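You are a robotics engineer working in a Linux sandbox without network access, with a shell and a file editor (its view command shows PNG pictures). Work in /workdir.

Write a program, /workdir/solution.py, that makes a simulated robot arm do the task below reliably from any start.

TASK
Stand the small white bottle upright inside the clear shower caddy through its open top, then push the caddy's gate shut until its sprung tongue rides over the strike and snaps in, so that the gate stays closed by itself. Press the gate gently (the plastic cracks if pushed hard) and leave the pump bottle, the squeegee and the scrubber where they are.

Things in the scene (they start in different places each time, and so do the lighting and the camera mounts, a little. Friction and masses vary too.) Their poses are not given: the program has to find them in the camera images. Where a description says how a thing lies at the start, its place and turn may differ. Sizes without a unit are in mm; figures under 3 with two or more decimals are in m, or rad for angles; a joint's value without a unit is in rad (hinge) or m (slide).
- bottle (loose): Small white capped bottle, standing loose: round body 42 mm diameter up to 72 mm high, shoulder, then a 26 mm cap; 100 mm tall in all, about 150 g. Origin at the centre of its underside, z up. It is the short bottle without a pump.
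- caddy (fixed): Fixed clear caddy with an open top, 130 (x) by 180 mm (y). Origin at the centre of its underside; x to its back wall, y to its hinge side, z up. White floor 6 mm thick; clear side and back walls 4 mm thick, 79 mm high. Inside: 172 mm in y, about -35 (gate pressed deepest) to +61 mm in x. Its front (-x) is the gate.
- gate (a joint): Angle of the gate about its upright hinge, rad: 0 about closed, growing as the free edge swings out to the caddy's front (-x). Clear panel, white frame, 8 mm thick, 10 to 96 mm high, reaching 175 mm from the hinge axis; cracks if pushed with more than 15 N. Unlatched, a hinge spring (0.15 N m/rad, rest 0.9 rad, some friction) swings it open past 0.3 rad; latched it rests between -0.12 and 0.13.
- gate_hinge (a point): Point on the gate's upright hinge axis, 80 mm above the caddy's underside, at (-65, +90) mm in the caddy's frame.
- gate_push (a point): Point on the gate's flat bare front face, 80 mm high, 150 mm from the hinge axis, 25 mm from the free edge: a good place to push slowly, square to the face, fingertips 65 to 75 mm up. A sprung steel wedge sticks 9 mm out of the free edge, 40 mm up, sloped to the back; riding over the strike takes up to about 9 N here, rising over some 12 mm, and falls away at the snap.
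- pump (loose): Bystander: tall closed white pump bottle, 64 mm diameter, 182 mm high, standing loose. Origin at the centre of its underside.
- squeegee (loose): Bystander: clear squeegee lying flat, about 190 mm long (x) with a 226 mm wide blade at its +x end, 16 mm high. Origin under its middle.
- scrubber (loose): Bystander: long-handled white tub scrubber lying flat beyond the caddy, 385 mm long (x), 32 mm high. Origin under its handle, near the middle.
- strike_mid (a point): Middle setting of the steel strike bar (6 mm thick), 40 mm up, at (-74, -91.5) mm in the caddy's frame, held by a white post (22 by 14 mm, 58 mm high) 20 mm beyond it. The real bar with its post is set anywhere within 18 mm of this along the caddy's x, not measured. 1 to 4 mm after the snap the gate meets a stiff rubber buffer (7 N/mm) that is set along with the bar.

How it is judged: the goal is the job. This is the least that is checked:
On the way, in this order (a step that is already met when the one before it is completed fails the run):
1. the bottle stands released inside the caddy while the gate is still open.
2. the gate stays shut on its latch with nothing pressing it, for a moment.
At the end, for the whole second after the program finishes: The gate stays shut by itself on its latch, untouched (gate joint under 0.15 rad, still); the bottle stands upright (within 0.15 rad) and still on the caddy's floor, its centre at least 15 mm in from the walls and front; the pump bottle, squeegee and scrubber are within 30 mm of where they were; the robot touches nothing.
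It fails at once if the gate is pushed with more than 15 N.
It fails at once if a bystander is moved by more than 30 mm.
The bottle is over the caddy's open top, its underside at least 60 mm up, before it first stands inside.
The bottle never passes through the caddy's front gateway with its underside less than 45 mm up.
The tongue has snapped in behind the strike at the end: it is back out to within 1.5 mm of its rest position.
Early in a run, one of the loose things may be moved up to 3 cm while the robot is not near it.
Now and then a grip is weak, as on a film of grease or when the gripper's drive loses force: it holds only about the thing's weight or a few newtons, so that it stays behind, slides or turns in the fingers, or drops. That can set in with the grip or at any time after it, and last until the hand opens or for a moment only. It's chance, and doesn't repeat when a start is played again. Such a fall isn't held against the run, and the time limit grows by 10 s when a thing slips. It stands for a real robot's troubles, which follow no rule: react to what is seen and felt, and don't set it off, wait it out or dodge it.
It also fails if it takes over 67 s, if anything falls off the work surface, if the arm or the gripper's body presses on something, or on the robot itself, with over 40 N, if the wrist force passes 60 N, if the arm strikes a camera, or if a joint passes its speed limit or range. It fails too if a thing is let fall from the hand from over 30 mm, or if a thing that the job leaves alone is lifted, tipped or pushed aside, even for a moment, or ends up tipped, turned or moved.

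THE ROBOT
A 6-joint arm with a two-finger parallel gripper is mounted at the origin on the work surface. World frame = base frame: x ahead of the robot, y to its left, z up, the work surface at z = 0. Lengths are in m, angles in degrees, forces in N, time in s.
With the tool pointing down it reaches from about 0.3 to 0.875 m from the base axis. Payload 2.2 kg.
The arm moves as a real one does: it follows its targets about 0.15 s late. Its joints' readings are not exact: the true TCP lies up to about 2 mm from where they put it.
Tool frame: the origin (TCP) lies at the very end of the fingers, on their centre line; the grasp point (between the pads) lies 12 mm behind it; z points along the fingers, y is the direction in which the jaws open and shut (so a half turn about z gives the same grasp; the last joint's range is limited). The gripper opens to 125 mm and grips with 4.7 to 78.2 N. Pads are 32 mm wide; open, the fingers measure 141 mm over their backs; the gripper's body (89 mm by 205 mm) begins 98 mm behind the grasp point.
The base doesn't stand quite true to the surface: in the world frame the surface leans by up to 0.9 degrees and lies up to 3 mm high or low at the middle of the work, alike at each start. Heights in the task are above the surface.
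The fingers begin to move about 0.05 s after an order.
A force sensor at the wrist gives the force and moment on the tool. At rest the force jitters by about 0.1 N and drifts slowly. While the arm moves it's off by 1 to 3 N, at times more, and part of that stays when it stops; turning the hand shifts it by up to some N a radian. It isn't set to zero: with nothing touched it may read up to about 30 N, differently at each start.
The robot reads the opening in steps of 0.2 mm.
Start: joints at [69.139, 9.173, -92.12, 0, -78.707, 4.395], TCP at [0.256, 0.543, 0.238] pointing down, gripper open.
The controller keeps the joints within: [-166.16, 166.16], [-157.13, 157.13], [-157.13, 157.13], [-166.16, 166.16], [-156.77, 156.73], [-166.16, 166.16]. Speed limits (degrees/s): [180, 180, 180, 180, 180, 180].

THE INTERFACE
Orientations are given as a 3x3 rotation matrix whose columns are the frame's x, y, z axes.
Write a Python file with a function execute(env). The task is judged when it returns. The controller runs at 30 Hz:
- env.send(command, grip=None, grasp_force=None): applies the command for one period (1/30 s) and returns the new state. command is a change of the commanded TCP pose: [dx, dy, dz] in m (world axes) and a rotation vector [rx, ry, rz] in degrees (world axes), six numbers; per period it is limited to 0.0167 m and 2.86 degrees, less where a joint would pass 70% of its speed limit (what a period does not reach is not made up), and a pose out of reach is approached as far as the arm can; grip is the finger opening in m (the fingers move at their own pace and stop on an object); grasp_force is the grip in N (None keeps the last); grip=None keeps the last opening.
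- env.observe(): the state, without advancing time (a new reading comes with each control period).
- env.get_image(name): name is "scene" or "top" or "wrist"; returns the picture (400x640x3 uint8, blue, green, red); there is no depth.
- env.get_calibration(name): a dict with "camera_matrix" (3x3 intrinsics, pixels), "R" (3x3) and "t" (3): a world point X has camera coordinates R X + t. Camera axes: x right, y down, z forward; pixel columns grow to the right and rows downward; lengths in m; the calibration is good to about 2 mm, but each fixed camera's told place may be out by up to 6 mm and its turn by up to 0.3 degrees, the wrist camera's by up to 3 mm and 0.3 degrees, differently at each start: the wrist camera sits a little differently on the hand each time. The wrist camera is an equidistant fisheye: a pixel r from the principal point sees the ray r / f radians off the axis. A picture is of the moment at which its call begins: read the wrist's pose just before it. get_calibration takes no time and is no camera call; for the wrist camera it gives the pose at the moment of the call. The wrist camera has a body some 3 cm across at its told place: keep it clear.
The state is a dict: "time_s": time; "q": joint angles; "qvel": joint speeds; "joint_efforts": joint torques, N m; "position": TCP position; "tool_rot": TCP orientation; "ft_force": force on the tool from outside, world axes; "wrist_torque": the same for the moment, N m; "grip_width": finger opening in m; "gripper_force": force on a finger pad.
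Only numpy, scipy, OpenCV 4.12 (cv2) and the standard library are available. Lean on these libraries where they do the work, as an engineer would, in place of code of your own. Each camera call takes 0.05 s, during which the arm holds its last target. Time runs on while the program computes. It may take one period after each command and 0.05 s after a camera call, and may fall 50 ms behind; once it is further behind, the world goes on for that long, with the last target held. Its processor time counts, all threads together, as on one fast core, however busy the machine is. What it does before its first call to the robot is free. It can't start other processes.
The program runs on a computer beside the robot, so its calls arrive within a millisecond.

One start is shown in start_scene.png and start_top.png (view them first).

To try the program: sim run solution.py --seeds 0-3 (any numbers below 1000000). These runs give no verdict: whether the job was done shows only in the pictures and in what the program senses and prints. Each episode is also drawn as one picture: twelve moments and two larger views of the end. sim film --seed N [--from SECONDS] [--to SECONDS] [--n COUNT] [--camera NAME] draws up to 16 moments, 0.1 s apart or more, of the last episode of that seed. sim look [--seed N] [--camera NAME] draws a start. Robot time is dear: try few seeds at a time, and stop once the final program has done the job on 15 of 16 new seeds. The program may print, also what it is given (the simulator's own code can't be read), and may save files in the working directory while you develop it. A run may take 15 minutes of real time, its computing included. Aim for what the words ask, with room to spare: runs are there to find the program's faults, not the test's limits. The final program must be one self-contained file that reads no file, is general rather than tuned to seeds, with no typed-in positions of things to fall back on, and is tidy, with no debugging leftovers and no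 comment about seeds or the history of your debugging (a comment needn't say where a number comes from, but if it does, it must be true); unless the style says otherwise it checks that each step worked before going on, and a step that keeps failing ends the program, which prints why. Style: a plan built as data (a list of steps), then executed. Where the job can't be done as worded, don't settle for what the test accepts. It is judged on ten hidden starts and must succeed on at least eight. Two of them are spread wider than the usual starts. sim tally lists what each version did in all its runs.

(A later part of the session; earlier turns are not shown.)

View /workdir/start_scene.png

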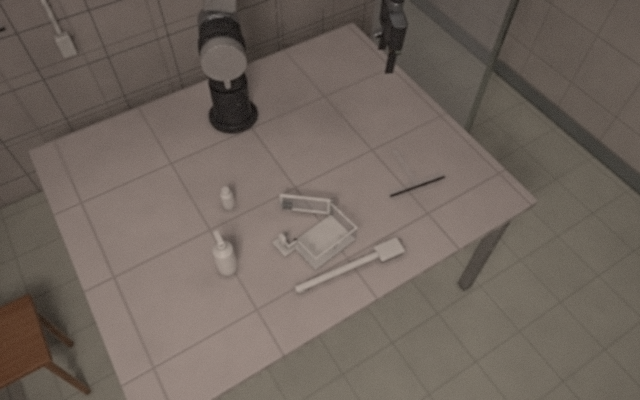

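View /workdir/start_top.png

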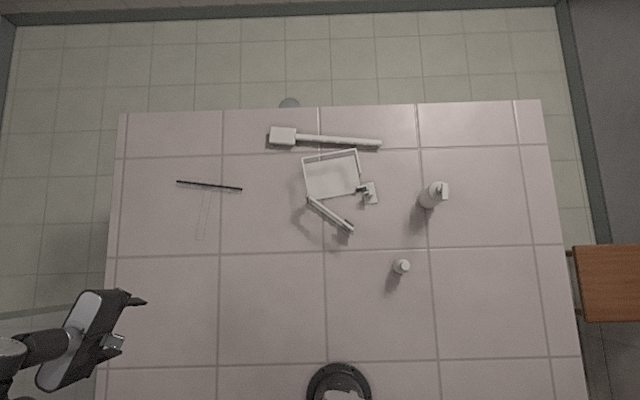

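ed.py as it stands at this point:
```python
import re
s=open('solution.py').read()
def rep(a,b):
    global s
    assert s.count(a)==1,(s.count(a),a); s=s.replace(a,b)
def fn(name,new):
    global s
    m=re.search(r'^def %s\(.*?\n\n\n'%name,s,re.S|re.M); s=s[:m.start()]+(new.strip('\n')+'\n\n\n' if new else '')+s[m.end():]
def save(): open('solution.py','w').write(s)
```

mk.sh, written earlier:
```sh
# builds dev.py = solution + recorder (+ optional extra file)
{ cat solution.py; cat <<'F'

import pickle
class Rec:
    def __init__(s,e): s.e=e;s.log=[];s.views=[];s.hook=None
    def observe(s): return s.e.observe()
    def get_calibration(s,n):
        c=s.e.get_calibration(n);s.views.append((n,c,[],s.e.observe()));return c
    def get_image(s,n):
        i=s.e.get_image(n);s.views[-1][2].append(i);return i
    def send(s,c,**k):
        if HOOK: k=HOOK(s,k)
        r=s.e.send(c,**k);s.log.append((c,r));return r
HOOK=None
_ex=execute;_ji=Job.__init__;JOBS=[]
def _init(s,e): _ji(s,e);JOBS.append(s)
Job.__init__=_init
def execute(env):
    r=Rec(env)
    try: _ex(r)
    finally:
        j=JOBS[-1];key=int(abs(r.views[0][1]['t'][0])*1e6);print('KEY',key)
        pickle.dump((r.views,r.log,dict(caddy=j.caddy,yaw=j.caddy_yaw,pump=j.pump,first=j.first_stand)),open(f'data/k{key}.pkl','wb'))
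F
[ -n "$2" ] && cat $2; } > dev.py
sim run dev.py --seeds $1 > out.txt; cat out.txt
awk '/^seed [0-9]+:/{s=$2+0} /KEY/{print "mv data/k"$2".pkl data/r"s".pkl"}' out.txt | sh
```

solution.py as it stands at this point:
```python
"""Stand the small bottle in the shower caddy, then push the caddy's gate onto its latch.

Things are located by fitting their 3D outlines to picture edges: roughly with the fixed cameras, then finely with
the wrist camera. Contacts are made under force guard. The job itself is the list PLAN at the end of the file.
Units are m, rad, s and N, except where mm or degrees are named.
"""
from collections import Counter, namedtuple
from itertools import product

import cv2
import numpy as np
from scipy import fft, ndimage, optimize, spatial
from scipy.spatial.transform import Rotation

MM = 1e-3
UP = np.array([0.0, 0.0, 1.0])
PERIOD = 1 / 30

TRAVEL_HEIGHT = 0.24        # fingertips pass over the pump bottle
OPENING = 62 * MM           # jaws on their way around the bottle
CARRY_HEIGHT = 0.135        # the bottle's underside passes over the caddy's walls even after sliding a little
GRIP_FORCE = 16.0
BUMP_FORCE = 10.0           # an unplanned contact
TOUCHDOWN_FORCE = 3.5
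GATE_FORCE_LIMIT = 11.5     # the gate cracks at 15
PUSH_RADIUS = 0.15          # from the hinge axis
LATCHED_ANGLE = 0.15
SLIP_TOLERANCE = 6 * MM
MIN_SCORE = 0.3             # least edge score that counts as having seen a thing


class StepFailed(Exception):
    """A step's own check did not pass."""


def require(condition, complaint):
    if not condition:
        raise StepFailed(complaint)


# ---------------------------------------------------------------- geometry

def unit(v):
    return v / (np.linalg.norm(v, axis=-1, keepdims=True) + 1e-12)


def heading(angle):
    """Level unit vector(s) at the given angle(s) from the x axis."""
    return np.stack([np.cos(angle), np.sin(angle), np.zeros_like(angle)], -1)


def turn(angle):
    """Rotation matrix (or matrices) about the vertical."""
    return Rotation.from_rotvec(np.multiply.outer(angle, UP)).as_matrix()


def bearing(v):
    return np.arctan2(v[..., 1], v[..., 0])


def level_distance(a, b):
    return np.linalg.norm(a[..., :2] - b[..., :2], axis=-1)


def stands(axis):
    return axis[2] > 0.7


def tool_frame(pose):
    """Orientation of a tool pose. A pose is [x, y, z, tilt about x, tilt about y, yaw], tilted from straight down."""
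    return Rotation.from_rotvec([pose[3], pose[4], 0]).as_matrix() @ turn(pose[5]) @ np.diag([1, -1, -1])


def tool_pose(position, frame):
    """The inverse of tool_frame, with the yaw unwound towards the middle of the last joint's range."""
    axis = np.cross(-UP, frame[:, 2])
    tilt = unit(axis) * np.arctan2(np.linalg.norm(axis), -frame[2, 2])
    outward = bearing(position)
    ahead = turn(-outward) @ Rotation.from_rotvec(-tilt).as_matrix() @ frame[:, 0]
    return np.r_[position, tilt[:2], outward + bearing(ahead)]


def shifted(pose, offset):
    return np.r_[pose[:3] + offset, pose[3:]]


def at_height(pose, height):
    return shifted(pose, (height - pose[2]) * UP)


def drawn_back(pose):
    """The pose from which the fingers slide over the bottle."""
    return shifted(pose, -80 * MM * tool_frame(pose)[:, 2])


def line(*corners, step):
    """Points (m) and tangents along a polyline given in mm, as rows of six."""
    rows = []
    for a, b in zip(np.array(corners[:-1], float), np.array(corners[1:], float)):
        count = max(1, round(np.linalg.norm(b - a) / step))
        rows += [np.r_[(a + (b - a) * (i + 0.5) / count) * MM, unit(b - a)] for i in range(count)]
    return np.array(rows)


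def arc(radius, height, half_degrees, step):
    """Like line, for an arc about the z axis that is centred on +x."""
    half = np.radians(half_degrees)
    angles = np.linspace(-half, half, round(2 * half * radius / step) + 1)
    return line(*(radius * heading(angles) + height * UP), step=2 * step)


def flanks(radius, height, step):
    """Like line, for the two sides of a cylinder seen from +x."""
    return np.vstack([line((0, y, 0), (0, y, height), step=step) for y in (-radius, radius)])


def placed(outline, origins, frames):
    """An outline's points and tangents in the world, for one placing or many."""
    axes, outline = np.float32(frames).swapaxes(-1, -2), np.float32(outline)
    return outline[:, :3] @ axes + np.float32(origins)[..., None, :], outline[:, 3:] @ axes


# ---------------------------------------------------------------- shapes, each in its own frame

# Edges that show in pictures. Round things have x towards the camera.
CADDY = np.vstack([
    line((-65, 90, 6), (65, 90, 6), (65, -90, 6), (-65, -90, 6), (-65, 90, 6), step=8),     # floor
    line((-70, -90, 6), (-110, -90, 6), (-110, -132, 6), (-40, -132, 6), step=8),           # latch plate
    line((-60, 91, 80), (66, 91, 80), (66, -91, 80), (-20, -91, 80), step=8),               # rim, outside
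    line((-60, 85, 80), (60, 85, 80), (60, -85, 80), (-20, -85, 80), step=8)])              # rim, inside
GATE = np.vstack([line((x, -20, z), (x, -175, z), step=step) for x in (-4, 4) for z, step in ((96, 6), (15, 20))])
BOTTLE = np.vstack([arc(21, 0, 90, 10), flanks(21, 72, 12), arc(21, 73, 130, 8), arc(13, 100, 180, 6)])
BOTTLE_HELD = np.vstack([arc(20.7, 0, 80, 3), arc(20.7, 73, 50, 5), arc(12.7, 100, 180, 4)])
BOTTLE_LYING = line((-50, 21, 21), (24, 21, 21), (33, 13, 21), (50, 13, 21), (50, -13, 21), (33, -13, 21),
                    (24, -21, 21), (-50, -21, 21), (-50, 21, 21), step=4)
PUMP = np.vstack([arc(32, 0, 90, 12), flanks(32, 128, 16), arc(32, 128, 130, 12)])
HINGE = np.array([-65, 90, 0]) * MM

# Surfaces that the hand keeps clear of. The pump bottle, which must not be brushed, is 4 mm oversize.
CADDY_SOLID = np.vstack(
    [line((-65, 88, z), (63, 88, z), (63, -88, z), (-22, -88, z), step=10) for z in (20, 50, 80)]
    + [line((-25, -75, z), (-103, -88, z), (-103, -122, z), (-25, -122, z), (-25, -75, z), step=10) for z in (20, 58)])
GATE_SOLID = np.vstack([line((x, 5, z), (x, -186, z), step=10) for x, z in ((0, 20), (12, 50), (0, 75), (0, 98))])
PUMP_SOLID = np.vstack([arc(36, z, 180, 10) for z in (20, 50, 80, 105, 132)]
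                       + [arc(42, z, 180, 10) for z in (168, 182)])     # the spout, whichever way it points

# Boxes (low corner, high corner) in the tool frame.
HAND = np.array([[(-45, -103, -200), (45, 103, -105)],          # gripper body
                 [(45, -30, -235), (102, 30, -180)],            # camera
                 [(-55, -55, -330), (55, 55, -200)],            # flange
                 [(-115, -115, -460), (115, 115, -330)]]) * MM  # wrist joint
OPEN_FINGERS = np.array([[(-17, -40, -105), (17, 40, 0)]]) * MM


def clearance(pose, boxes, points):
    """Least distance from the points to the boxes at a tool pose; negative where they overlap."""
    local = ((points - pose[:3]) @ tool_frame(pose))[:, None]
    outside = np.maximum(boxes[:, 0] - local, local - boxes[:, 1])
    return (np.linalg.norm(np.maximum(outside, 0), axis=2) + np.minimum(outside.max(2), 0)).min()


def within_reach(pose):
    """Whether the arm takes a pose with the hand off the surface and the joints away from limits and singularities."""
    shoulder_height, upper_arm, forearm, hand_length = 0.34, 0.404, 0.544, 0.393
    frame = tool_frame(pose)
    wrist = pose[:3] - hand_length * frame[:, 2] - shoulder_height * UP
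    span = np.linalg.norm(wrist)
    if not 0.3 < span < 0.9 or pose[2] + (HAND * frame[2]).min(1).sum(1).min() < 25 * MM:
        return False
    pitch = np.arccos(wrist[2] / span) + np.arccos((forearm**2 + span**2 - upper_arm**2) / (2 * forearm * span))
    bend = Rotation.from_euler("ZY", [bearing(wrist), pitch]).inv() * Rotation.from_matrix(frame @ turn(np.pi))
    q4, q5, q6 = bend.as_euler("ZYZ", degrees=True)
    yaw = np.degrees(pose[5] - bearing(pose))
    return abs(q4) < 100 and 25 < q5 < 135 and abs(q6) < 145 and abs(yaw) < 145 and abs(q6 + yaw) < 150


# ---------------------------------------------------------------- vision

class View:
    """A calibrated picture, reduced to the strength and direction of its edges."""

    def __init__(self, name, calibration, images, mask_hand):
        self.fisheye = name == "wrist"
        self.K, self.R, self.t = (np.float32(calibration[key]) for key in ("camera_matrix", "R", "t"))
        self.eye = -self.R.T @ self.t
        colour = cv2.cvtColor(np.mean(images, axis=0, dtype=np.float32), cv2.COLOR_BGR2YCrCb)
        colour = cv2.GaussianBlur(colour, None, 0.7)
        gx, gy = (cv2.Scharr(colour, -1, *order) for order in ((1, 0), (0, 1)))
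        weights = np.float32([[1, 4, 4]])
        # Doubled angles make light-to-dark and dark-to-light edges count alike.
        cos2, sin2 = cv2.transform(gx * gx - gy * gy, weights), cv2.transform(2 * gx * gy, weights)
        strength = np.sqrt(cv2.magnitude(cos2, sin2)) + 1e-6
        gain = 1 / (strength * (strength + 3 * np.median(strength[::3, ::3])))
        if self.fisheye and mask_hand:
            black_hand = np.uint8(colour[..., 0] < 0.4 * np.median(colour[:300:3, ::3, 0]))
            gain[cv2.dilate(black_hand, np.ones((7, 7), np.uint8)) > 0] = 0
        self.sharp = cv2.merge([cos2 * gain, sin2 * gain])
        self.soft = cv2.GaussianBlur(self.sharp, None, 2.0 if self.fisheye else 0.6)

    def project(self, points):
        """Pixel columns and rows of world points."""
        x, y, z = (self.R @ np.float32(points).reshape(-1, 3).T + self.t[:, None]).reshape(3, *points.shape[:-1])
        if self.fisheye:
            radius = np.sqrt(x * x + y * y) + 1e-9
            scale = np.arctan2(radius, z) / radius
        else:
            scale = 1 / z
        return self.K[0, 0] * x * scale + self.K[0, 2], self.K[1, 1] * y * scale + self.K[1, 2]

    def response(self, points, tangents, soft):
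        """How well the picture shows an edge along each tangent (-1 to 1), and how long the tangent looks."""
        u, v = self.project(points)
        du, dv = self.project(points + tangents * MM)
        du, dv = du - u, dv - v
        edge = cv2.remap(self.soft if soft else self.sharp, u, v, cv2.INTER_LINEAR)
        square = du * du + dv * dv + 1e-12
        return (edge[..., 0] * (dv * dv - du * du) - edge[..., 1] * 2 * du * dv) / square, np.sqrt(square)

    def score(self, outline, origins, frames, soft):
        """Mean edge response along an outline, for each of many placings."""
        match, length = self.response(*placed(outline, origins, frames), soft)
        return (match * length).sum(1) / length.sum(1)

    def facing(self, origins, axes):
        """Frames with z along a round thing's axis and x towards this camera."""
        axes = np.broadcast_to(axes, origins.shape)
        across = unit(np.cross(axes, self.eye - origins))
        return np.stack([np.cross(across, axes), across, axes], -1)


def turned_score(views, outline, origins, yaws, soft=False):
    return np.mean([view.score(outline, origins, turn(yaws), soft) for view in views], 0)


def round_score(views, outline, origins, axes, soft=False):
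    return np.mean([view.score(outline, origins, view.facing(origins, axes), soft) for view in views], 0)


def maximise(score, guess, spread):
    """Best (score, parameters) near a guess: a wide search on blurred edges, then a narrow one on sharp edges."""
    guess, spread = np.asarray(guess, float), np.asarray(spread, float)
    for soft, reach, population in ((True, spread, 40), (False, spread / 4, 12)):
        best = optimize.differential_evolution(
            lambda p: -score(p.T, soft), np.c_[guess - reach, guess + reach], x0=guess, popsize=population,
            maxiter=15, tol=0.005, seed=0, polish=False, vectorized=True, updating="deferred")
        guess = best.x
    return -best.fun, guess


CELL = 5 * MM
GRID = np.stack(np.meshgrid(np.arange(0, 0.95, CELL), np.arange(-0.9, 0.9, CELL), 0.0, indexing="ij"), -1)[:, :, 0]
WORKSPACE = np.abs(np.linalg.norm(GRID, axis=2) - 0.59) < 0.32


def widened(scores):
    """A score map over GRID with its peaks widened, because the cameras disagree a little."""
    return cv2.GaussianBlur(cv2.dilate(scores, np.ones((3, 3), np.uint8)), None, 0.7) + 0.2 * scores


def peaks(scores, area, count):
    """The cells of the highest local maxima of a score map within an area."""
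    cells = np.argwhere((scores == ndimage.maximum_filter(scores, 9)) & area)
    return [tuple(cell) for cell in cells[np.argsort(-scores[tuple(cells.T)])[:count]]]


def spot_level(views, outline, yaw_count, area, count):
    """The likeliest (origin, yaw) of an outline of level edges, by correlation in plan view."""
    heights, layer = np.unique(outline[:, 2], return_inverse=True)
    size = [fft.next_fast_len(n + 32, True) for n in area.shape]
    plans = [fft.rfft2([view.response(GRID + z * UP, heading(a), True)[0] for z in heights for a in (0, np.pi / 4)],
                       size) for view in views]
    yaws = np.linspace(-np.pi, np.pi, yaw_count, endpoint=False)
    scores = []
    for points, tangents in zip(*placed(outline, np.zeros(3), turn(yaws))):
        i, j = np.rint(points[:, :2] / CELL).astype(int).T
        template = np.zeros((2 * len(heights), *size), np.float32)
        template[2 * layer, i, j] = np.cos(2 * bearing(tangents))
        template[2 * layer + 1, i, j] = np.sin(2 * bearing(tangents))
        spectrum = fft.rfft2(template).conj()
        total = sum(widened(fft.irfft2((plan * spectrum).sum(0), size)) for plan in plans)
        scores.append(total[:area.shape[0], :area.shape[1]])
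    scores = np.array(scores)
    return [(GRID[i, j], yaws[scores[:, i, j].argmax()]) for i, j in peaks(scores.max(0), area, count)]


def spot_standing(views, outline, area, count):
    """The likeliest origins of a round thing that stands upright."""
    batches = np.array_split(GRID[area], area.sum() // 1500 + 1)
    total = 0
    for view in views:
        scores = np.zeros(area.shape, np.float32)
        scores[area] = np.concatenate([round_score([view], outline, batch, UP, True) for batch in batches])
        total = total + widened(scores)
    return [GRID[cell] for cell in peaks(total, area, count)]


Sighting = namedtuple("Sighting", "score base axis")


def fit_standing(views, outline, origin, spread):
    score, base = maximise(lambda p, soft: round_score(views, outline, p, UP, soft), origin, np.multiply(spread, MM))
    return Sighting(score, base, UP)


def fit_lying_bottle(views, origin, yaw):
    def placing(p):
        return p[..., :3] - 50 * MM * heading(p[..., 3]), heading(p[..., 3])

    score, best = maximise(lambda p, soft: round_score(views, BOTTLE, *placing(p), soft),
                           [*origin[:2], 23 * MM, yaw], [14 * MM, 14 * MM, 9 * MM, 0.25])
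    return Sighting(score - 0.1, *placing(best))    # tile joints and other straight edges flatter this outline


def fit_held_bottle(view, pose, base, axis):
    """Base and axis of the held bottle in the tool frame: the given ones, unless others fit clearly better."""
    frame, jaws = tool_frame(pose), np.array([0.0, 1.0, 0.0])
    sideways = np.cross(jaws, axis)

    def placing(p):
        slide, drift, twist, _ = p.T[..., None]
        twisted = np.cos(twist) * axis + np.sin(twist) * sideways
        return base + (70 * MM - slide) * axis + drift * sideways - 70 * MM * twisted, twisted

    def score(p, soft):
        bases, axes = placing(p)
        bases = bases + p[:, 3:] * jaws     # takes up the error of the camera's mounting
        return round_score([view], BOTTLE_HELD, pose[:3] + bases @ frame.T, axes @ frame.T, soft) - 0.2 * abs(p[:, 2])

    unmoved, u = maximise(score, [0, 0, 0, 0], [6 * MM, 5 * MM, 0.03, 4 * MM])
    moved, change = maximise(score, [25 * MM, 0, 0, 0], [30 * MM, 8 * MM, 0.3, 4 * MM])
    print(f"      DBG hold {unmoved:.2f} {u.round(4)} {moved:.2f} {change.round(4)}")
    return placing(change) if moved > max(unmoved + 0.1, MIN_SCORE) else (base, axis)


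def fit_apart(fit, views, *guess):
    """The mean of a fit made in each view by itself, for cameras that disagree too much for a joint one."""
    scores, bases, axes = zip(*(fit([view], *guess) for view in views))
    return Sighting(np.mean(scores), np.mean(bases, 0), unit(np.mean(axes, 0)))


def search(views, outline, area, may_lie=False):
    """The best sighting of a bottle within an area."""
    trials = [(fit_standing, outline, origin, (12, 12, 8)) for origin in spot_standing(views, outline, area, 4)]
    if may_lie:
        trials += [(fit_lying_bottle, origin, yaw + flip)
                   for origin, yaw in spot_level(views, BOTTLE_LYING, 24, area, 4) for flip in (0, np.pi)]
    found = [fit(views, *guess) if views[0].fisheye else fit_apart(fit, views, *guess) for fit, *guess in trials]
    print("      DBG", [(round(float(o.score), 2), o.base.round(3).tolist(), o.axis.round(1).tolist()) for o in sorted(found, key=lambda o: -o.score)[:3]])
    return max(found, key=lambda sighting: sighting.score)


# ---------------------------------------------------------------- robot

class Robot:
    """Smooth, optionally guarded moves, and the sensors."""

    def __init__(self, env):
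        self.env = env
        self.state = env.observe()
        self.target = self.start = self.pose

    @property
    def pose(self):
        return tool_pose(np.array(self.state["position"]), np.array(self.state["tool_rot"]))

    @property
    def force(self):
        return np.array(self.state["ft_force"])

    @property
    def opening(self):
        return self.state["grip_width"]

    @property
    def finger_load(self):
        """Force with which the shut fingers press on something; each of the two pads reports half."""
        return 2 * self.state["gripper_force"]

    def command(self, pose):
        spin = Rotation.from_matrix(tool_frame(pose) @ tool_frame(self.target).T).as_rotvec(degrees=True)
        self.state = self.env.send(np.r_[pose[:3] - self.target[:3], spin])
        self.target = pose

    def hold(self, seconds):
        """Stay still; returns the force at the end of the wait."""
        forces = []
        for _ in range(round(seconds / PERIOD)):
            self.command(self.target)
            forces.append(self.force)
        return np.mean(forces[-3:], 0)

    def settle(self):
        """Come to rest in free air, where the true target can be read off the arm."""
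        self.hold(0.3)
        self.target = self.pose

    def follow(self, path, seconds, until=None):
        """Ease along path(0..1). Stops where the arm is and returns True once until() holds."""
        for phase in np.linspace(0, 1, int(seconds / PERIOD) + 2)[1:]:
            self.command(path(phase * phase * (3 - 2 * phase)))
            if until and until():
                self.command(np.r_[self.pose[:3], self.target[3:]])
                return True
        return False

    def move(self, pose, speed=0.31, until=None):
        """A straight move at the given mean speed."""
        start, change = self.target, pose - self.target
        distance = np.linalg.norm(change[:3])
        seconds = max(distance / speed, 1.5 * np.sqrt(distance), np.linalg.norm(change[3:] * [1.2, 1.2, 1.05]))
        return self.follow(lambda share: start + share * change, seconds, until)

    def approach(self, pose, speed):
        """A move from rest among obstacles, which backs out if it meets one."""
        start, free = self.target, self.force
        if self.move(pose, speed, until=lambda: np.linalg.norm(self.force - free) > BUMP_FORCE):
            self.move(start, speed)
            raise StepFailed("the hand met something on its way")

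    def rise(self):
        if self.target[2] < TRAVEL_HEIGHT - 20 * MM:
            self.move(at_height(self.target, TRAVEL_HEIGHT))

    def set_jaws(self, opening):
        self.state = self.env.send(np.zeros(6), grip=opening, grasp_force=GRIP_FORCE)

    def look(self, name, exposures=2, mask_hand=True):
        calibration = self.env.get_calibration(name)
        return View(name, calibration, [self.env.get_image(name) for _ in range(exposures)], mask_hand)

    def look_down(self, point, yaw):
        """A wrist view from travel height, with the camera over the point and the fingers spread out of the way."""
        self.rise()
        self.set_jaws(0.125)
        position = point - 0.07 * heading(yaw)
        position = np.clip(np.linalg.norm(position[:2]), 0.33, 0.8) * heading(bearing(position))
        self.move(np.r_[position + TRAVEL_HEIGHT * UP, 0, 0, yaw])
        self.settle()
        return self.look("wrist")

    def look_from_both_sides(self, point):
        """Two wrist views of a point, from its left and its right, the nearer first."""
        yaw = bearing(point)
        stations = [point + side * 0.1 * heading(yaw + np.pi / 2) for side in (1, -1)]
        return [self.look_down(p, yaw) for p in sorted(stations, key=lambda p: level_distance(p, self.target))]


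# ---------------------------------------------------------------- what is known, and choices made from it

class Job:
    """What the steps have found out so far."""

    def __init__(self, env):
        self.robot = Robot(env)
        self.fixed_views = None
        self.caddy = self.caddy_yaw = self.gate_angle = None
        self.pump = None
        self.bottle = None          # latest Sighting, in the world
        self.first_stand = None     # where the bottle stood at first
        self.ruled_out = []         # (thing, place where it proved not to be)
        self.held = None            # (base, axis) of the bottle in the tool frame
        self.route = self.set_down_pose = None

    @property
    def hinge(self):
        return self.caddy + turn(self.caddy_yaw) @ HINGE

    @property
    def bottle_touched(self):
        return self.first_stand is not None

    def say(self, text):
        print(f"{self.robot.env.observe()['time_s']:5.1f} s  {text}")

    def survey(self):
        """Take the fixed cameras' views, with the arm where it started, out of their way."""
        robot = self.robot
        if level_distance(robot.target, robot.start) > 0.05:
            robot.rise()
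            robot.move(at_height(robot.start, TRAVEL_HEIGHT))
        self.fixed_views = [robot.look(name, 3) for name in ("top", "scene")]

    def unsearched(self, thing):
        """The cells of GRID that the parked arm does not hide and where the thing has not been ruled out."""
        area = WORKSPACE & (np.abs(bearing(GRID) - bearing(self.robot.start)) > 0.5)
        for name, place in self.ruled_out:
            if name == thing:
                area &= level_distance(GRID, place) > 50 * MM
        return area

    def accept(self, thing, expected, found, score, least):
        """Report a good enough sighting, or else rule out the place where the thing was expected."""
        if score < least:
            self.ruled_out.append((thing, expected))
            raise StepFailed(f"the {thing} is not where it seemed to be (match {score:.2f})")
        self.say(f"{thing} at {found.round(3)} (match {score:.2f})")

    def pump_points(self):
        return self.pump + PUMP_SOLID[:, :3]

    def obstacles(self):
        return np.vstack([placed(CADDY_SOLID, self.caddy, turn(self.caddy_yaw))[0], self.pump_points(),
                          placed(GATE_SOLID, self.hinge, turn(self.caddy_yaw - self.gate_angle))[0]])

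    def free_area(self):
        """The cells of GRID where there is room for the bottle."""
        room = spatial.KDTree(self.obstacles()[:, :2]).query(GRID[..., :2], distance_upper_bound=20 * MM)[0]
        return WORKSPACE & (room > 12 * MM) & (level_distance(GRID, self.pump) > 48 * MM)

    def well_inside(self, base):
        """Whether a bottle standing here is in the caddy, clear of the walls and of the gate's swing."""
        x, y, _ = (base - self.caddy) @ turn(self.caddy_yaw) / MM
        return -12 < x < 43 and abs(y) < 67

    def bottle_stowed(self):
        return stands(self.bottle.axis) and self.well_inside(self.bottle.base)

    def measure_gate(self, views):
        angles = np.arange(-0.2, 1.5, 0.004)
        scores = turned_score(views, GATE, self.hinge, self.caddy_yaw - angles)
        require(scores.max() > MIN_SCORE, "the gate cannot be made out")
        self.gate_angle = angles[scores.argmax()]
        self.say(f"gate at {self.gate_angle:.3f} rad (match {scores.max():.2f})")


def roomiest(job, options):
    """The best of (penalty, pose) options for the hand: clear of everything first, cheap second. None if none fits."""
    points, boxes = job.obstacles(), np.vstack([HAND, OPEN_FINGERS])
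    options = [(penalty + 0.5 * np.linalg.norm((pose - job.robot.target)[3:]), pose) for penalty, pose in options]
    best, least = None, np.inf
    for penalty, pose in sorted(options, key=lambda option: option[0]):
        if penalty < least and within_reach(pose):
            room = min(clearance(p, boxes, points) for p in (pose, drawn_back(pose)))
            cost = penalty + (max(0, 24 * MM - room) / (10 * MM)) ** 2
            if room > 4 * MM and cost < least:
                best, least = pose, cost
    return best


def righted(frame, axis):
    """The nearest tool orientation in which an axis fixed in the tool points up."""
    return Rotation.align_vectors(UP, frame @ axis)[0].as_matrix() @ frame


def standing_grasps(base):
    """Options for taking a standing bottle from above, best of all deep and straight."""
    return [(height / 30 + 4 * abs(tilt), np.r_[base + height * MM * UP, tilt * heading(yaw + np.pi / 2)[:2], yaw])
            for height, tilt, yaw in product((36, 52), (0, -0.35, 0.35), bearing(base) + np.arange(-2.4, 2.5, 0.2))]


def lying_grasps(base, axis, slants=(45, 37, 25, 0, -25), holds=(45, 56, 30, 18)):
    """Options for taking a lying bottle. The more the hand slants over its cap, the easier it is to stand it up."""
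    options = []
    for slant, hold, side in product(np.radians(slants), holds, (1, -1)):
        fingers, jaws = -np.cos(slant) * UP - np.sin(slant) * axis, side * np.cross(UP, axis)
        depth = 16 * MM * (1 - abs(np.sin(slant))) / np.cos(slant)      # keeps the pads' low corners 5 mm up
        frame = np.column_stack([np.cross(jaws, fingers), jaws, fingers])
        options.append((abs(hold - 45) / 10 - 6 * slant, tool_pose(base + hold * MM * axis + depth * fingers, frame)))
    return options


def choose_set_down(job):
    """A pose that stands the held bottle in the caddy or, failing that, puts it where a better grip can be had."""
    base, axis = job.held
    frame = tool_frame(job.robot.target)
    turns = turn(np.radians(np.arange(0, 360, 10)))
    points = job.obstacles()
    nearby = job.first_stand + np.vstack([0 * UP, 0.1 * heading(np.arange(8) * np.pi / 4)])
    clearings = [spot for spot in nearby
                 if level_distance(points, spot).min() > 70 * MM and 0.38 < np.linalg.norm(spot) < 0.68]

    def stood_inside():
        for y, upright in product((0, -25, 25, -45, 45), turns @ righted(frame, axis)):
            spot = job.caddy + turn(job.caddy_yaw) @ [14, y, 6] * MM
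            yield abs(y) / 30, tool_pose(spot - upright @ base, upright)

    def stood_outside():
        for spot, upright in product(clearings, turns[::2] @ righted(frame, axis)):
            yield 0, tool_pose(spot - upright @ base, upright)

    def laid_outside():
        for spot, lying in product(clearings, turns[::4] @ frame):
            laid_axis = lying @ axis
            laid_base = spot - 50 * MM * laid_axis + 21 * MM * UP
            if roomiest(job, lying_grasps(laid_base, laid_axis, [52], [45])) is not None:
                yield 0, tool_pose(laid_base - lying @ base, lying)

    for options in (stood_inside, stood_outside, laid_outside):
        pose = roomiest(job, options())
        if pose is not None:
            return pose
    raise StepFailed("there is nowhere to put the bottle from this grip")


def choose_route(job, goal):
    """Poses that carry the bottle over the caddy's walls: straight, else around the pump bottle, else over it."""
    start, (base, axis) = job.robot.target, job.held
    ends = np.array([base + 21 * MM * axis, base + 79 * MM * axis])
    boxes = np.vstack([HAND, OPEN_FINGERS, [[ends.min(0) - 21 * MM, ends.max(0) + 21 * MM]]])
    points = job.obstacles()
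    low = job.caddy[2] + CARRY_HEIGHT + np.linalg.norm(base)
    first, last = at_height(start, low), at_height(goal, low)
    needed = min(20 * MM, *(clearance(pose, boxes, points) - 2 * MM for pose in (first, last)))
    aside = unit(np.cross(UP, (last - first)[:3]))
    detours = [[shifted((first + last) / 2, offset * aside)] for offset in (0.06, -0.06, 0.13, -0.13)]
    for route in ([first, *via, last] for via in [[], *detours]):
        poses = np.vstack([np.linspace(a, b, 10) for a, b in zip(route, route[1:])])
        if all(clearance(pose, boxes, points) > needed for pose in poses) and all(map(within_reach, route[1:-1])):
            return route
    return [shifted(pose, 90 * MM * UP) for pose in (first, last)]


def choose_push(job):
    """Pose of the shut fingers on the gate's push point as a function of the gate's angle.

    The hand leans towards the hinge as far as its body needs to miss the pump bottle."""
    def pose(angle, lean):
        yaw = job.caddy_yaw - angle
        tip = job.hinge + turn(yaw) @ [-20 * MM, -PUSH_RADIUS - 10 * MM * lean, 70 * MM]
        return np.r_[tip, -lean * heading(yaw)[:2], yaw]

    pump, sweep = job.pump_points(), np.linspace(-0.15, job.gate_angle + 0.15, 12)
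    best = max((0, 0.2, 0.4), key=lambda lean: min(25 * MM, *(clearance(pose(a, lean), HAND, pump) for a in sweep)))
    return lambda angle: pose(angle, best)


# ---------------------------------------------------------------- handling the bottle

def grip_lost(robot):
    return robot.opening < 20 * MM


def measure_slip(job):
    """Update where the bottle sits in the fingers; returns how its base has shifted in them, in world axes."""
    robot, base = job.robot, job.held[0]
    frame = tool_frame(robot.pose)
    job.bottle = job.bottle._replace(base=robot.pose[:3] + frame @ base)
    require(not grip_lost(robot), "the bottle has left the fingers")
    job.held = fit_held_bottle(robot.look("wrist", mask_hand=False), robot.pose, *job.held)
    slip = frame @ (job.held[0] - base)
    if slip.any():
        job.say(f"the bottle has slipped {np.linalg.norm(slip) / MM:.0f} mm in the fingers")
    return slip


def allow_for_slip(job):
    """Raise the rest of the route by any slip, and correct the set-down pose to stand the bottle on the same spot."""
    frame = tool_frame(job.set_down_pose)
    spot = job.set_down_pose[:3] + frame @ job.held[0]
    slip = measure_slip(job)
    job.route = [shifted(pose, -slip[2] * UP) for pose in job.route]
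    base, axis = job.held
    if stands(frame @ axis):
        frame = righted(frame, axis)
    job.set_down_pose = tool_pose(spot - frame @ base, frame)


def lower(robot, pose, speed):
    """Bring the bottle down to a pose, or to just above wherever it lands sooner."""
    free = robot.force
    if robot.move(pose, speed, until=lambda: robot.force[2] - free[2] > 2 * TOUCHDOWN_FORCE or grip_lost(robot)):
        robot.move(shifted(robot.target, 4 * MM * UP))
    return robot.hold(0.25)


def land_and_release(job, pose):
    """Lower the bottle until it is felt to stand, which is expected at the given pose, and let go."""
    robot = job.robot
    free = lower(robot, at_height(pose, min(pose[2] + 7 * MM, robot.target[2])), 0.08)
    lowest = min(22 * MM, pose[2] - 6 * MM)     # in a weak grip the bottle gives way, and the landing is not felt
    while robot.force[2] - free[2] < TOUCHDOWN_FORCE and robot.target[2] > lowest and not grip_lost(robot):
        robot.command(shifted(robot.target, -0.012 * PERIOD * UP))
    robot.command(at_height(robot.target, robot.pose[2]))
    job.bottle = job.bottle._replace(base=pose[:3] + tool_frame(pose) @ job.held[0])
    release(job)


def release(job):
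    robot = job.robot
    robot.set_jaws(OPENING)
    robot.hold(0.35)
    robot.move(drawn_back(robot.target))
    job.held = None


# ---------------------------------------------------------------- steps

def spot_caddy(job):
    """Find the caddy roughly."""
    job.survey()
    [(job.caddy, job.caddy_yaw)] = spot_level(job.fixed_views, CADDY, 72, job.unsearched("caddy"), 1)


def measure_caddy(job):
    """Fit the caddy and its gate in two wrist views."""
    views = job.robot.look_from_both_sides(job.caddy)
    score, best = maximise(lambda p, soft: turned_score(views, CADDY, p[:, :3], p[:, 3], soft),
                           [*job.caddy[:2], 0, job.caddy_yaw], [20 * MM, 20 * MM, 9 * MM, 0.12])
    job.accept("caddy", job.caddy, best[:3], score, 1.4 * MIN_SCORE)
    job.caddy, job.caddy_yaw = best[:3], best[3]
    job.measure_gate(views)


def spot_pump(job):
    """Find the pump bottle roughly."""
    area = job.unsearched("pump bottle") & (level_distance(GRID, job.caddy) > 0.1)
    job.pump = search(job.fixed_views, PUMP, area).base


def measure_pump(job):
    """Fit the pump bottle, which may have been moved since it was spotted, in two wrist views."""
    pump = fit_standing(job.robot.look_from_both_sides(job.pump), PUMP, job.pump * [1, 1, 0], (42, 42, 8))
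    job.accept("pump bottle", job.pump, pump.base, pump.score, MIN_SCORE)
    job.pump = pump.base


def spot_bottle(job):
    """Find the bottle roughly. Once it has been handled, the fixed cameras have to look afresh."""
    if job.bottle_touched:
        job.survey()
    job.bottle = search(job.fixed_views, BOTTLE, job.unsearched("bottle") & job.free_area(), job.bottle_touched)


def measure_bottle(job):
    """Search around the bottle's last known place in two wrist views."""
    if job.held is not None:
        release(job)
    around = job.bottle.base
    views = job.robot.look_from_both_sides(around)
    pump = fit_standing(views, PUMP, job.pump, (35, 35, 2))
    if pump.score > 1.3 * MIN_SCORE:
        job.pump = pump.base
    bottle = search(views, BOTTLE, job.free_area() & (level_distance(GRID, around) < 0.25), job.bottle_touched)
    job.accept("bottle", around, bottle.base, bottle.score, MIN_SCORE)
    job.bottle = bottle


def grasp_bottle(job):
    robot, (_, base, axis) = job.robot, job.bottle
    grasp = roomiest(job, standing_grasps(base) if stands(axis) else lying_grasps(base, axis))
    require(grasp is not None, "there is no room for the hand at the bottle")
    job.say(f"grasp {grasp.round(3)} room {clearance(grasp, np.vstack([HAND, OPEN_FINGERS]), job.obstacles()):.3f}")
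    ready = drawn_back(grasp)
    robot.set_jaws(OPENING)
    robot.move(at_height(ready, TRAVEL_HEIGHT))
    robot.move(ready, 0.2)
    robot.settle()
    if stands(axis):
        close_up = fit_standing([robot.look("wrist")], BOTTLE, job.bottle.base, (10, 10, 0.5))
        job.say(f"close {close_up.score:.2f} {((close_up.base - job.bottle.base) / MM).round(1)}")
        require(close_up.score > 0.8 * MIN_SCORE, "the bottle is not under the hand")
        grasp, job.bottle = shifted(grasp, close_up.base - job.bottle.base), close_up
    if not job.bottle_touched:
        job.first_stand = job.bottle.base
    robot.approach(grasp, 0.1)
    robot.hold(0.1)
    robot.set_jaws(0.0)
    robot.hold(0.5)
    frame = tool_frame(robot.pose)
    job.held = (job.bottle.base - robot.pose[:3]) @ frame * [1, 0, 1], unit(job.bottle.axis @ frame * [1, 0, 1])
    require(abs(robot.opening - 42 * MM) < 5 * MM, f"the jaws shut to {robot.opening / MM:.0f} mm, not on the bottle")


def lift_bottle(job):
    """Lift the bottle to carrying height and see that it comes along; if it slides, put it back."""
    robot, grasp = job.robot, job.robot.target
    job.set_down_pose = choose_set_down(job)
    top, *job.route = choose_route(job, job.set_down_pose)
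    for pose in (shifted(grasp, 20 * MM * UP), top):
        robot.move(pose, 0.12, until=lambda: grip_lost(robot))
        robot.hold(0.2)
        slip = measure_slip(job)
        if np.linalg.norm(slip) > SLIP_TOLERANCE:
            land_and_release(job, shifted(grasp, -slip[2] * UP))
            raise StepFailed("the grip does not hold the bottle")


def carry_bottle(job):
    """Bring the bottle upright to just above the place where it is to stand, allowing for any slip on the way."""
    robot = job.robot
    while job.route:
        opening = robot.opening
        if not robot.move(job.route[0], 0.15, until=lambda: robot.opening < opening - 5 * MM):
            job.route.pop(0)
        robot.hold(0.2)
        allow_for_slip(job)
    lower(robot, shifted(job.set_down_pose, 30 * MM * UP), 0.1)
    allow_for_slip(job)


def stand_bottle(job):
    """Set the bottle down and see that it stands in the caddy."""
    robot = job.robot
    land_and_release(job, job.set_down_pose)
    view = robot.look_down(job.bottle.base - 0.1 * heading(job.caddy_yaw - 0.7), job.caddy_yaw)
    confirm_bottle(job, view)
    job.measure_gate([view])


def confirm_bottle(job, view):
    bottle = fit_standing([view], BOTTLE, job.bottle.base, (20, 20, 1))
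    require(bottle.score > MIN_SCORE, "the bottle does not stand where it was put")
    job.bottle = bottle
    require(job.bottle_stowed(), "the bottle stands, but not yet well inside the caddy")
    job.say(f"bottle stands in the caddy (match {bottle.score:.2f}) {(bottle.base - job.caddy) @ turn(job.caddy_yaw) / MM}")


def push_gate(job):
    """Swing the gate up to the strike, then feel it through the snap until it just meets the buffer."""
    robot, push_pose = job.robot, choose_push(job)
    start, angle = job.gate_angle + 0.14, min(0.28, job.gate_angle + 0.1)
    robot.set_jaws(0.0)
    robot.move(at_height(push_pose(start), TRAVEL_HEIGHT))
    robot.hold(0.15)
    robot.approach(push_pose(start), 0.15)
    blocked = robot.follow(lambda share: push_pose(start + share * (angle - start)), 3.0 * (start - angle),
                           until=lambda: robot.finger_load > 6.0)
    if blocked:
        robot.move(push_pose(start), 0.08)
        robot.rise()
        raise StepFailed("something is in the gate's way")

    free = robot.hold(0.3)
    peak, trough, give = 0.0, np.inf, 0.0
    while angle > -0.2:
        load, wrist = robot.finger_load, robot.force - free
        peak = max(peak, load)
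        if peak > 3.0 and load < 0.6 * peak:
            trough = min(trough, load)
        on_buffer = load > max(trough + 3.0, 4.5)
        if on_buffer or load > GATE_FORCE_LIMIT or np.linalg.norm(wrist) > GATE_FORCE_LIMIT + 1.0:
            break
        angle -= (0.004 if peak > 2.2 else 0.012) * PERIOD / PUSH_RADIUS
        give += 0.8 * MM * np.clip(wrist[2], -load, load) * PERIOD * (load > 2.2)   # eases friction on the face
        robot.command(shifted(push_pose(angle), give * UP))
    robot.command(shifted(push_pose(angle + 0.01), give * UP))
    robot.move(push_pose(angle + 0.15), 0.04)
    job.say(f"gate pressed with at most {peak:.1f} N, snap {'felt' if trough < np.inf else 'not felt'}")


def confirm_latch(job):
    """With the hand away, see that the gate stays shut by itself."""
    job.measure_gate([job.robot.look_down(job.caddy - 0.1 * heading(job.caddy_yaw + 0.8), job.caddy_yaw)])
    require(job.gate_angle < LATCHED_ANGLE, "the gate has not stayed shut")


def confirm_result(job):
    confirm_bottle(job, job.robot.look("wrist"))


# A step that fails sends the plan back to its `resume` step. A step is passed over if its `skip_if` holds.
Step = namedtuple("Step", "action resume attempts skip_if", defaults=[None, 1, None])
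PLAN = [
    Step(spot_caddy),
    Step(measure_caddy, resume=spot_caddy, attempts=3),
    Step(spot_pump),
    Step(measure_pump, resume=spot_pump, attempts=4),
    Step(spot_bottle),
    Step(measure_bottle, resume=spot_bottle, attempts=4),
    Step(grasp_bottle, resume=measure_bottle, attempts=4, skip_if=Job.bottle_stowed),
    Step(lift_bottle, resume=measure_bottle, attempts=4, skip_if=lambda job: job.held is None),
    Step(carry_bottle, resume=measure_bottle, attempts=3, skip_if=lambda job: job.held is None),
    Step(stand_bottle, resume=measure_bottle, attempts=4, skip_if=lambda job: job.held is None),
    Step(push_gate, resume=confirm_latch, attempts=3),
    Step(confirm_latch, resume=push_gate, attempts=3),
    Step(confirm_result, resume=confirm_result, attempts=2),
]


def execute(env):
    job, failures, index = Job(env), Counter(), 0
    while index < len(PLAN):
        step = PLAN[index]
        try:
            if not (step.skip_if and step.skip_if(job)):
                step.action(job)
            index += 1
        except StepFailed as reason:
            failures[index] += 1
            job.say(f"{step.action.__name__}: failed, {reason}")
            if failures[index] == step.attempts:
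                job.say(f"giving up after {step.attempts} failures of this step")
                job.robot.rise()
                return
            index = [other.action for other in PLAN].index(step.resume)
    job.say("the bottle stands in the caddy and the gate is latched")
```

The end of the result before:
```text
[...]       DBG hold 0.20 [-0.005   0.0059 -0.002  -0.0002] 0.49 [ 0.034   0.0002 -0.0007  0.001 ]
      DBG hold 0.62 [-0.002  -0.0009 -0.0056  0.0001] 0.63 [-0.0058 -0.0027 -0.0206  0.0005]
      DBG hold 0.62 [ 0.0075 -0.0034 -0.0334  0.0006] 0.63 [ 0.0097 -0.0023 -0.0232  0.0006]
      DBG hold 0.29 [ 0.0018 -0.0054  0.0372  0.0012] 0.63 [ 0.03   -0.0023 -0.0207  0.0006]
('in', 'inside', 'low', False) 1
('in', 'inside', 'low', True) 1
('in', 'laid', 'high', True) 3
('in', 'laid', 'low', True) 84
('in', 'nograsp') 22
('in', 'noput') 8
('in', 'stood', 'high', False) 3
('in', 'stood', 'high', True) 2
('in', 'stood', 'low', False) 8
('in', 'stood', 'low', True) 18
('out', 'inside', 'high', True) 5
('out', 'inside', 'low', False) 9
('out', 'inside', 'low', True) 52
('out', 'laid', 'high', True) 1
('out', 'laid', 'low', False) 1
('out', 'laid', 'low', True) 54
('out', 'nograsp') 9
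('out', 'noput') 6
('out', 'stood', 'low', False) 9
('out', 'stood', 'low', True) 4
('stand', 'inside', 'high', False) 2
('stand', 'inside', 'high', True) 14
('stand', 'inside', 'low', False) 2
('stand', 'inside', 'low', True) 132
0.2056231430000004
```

```bash
cd /workdir; cat > e5.py <<'E'
from ed import *
import ed,re
rep('''    def approach(self''','''    def arrive(self, pose, speed=0.31, until=None):
        """Move and come to rest, making up what joint speed limits held back. Returns False if until() cut it short."""
        for _ in range(3):
            stopped = self.move(pose, speed, until)
            self.settle()
            if stopped or np.allclose(self.target, pose, atol=np.repeat([5 * MM, 0.03], 3)):
                return not stopped
        raise StepFailed("the arm does not reach its target")

    def approach(self''')
rep("""        self.move(np.r_[position + TRAVEL_HEIGHT * UP, 0, 0, yaw])
        self.settle()
""","""        self.arrive(np.r_[position + TRAVEL_HEIGHT * UP, 0, 0, yaw])
""")
rep("""    robot.move(at_height(ready, TRAVEL_HEIGHT))
    robot.move(ready, 0.2)
    robot.settle()
""","""    robot.arrive(at_height(ready, TRAVEL_HEIGHT))
    robot.arrive(ready, 0.2)
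""")
rep("""    robot.move(at_height(push_pose(start), TRAVEL_HEIGHT))
    robot.hold(0.15)
""","""    robot.arrive(at_height(push_pose(start), TRAVEL_HEIGHT))
""")
rep("""        if not robot.move(job.route[0], 0.15, until=lambda: robot.opening < opening - 5 * MM):
            job.route.pop(0)
        robot.hold(0.2)
""","""        if robot.arrive(job.route[0], 0.15, until=lambda: robot.opening < opening - 5 * MM):
            job.route.pop(0)
""")
rep("shifted(grasp, 20 * MM * UP), top","shifted(grasp, 28 * MM * UP), top")
rep("    if job.held is not None:\n        release(job)","    if job.held is not None:\n        land_and_release(job, job.robot.target)")
rep("robot.target[2])), 0.08)","robot.target[2])), 0.035)")
rep("shifted(job.set_down_pose, 30 * MM * UP)","shifted(job.set_down_pose, 35 * MM * UP)")
rep("""            land_and_release(job, shifted(grasp, -slip[2] * UP))
""","""            landing = shifted(grasp, -slip[2] * UP)
            lower(robot, at_height(landing, min(landing[2] + 25 * MM, robot.target[2])), 0.1)
            land_and_release(job, landing)
""")
rep("""    release(job)


def release(job):
    robot = job.robot
""","")
rep("if penalty < least and within_reach(pose):","if penalty < least and within_reach(pose) and within_reach(at_height(drawn_back(pose), TRAVEL_HEIGHT)):")
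rep("""    detours = [[shifted((first + last) / 2, offset * aside)] for offset in (0.06, -0.06, 0.13, -0.13)]
""","""    detours = [[shifted(first + share * (last - first), side * offset * aside)]
               for offset, share, side in product((0.06, 0.12, 0.18), (0.5, 0.25, 0), (1, -1))]
""")
a=ed.s.index("        close_up = fit_standing");b=ed.s.index("        grasp, job.bottle = shifted")
ed.s=ed.s[:a]+'''        view = robot.look("wrist")
        close_up, elsewhere = (fit_standing([view], BOTTLE, base, (reach, reach, 0.5)) for reach in (6, 32))
        print(f"      DBG close {close_up.score:.2f} {elsewhere.score:.2f}")
        require(close_up.score > max(0.7 * MIN_SCORE, elsewhere.score - 0.1), "the bottle is not under the hand")
'''+ed.s[b:]
rep("""    job.say(f"gate pressed with at most {peak:.1f} N, snap {'felt' if trough < np.inf else 'not felt'}")
""","""    job.snap_felt = trough < np.inf
    job.say(f"gate pressed with at most {peak:.1f} N, snap {'felt' if job.snap_felt else 'not felt'}")
""")
rep("""has not stayed shut")
""","""has not stayed shut")
    require(job.snap_felt, "the gate looks shut, but its tongue was not felt to snap in")
""")
rep("        self.route = self.set_down_pose = None\n","        self.route = self.set_down_pose = None\n        self.snap_felt = False\n")
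save()
E
python3 e5.py; python3 t7.py | grep -v DBG; bash mk.sh 1,5 x3.py | sed 's/, \[0.0, 0.0, 1.0\]//g'
```

```text
r1t
r9
r12t
r6
('in', 'inside', 'low', True) 1
('in', 'laid', 'high', True) 2
('in', 'laid', 'low', True) 89
('in', 'nograsp') 22
('in', 'noput') 9
('in', 'stood', 'low', True) 27
('out', 'inside', 'high', True) 1
('out', 'inside', 'low', False) 1
('out', 'inside', 'low', True) 58
('out', 'laid', 'low', True) 61
('out', 'nograsp') 9
('out', 'noput') 9
('out', 'stood', 'low', True) 11
('stand', 'inside', 'high', True) 2
('stand', 'inside', 'low', True) 148
0.27425881699999977
seed 1: stopped at 9.55 s: the program stopped with an error, or used up its computing time (9.55 s, 1.02 s of it while the program computed)
  peaks (forces smoothed over 0.04 s; joint_speed as a share of its limit): {'wrist_N': 3.16, 'joint_speed': 0.32}
  printed:
    Traceback (most recent call last):
      File "/workdir/dev.py", line 912, in execute
        try: _ex(r)
             ~~~^^^
      File "/workdir/dev.py", line 883, in execute
        step.action(job)
        ~~~~~~~~~~~^^^^^
      File "/workdir/dev.py", line 922, in topple
        for p in job.route: r.move(p,.2)
                 ^^^^^^^^^
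    TypeError: 'NoneType' object is not iterable
      4.3 s  caddy at [0.706 0.109 0.002] (match 0.71)
      4.4 s  gate at 1.084 rad (match 0.58)
          DBG [(0.52, [0.461, -0.211, -0.005]), (0.29, [0.634, -0.24, -0.01]), (0.27, [0.406, -0.783, -0.006])]
      6.9 s  pump bottle at [ 0.457 -0.21  -0.003] (match 0.55)
          DBG [(0.4, [0.64, -0.233, -0.001]), (0.33, [0.662, -0.248, -0.007]), (0.33, [0.534, 0.07, -0.003])]
          DBG [(0.48, [0.659, -0.242, -0.0]), (0.25, [0.419, -0.179, 0.01]), (0.21, [0.658, -0.021, 0.009])]
      9.6 s  bottle at [ 0.659 -0.242 -0.   ] (match 0.48)
    KEY 21614
seed 5: ran (41.12 s, 0.85 s of it while the program computed)
  peaks (forces smoothed over 0.04 s; joint_speed as a share of its limit): {'wrist_N': 6.92, 'joint_speed': 0.46}
  printed:
      3.9 s  caddy at [ 0.597  0.144 -0.   ] (match 0.64)
      3.9 s  gate at 0.964 rad (match 0.66)
          DBG [(0.51, [0.619, -0.321, 0.0]), (0.29, [0.431, 0.058, -0.009]), (0.28, [0.425, 0.212, 0.002])]
      6.4 s  pump bottle at [ 0.617 -0.317 -0.005] (match 0.57)
          DBG [(0.46, [0.413, -0.265, -0.002]), (0.28, [0.45, 0.134, 0.008]), (0.28, [0.415, 0.107, 0.006])]
          DBG [(0.56, [0.389, -0.253, -0.004]), (0.14, [0.377, -0.474, 0.008]), (0.14, [0.376, -0.072, -0.003])]
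      9.0 s  bottle at [ 0.389 -0.253 -0.004] (match 0.56)
     10.9 s  topple: failed, toppled on purpose
          DBG [(0.64, [0.388, -0.252, -0.003]), (0.25, [0.502, 0.046, -0.009]), (0.22, [0.423, 0.05, 0.01])]
     14.2 s  bottle at [ 0.388 -0.252 -0.003] (match 0.64)
     14.2 s  grasp [ 0.388 -0.252  0.033  0.     0.    -0.376] room 0.099
          DBG close 0.60 0.60
          DBG hold 0.50 [ 0.0037  0.0012  0.0038 -0.    ] 0.50 [ 0.0043  0.0015  0.0056 -0.0001]
          DBG hold 0.50 [ 0.0023  0.0005  0.0002 -0.0002] 0.50 [0.004  0.0013 0.0058 0.    ]
          DBG hold 0.65 [ 0.0011 -0.0008 -0.0065  0.0001] 0.65 [ 0.0008 -0.0009 -0.0103  0.0001]
          DBG hold 0.50 [ 0.0025  0.     -0.008   0.0001] 0.50 [ 0.0024  0.     -0.0105  0.    ]
     28.4 s  bottle stands in the caddy (match 0.58) [15.43459189 -1.11392422  4.89003373]
     28.4 s  gate at 0.952 rad (match 0.85)
     38.4 s  gate pressed with at most 6.8 N, snap felt
     39.7 s  gate at 0.092 rad (match 0.73)
     39.8 s  bottle stands in the caddy (match 0.55) [16.21506825  0.41970809  3.82398218]
     39.8 s  the bottle stands in the caddy and the gate is latched
    KEY 33801
seed 1 drawn, picture: /workdir/pics/film_18_1.png
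seed 5 drawn, picture: /workdir/pics/film_18_5.png
2 run
```

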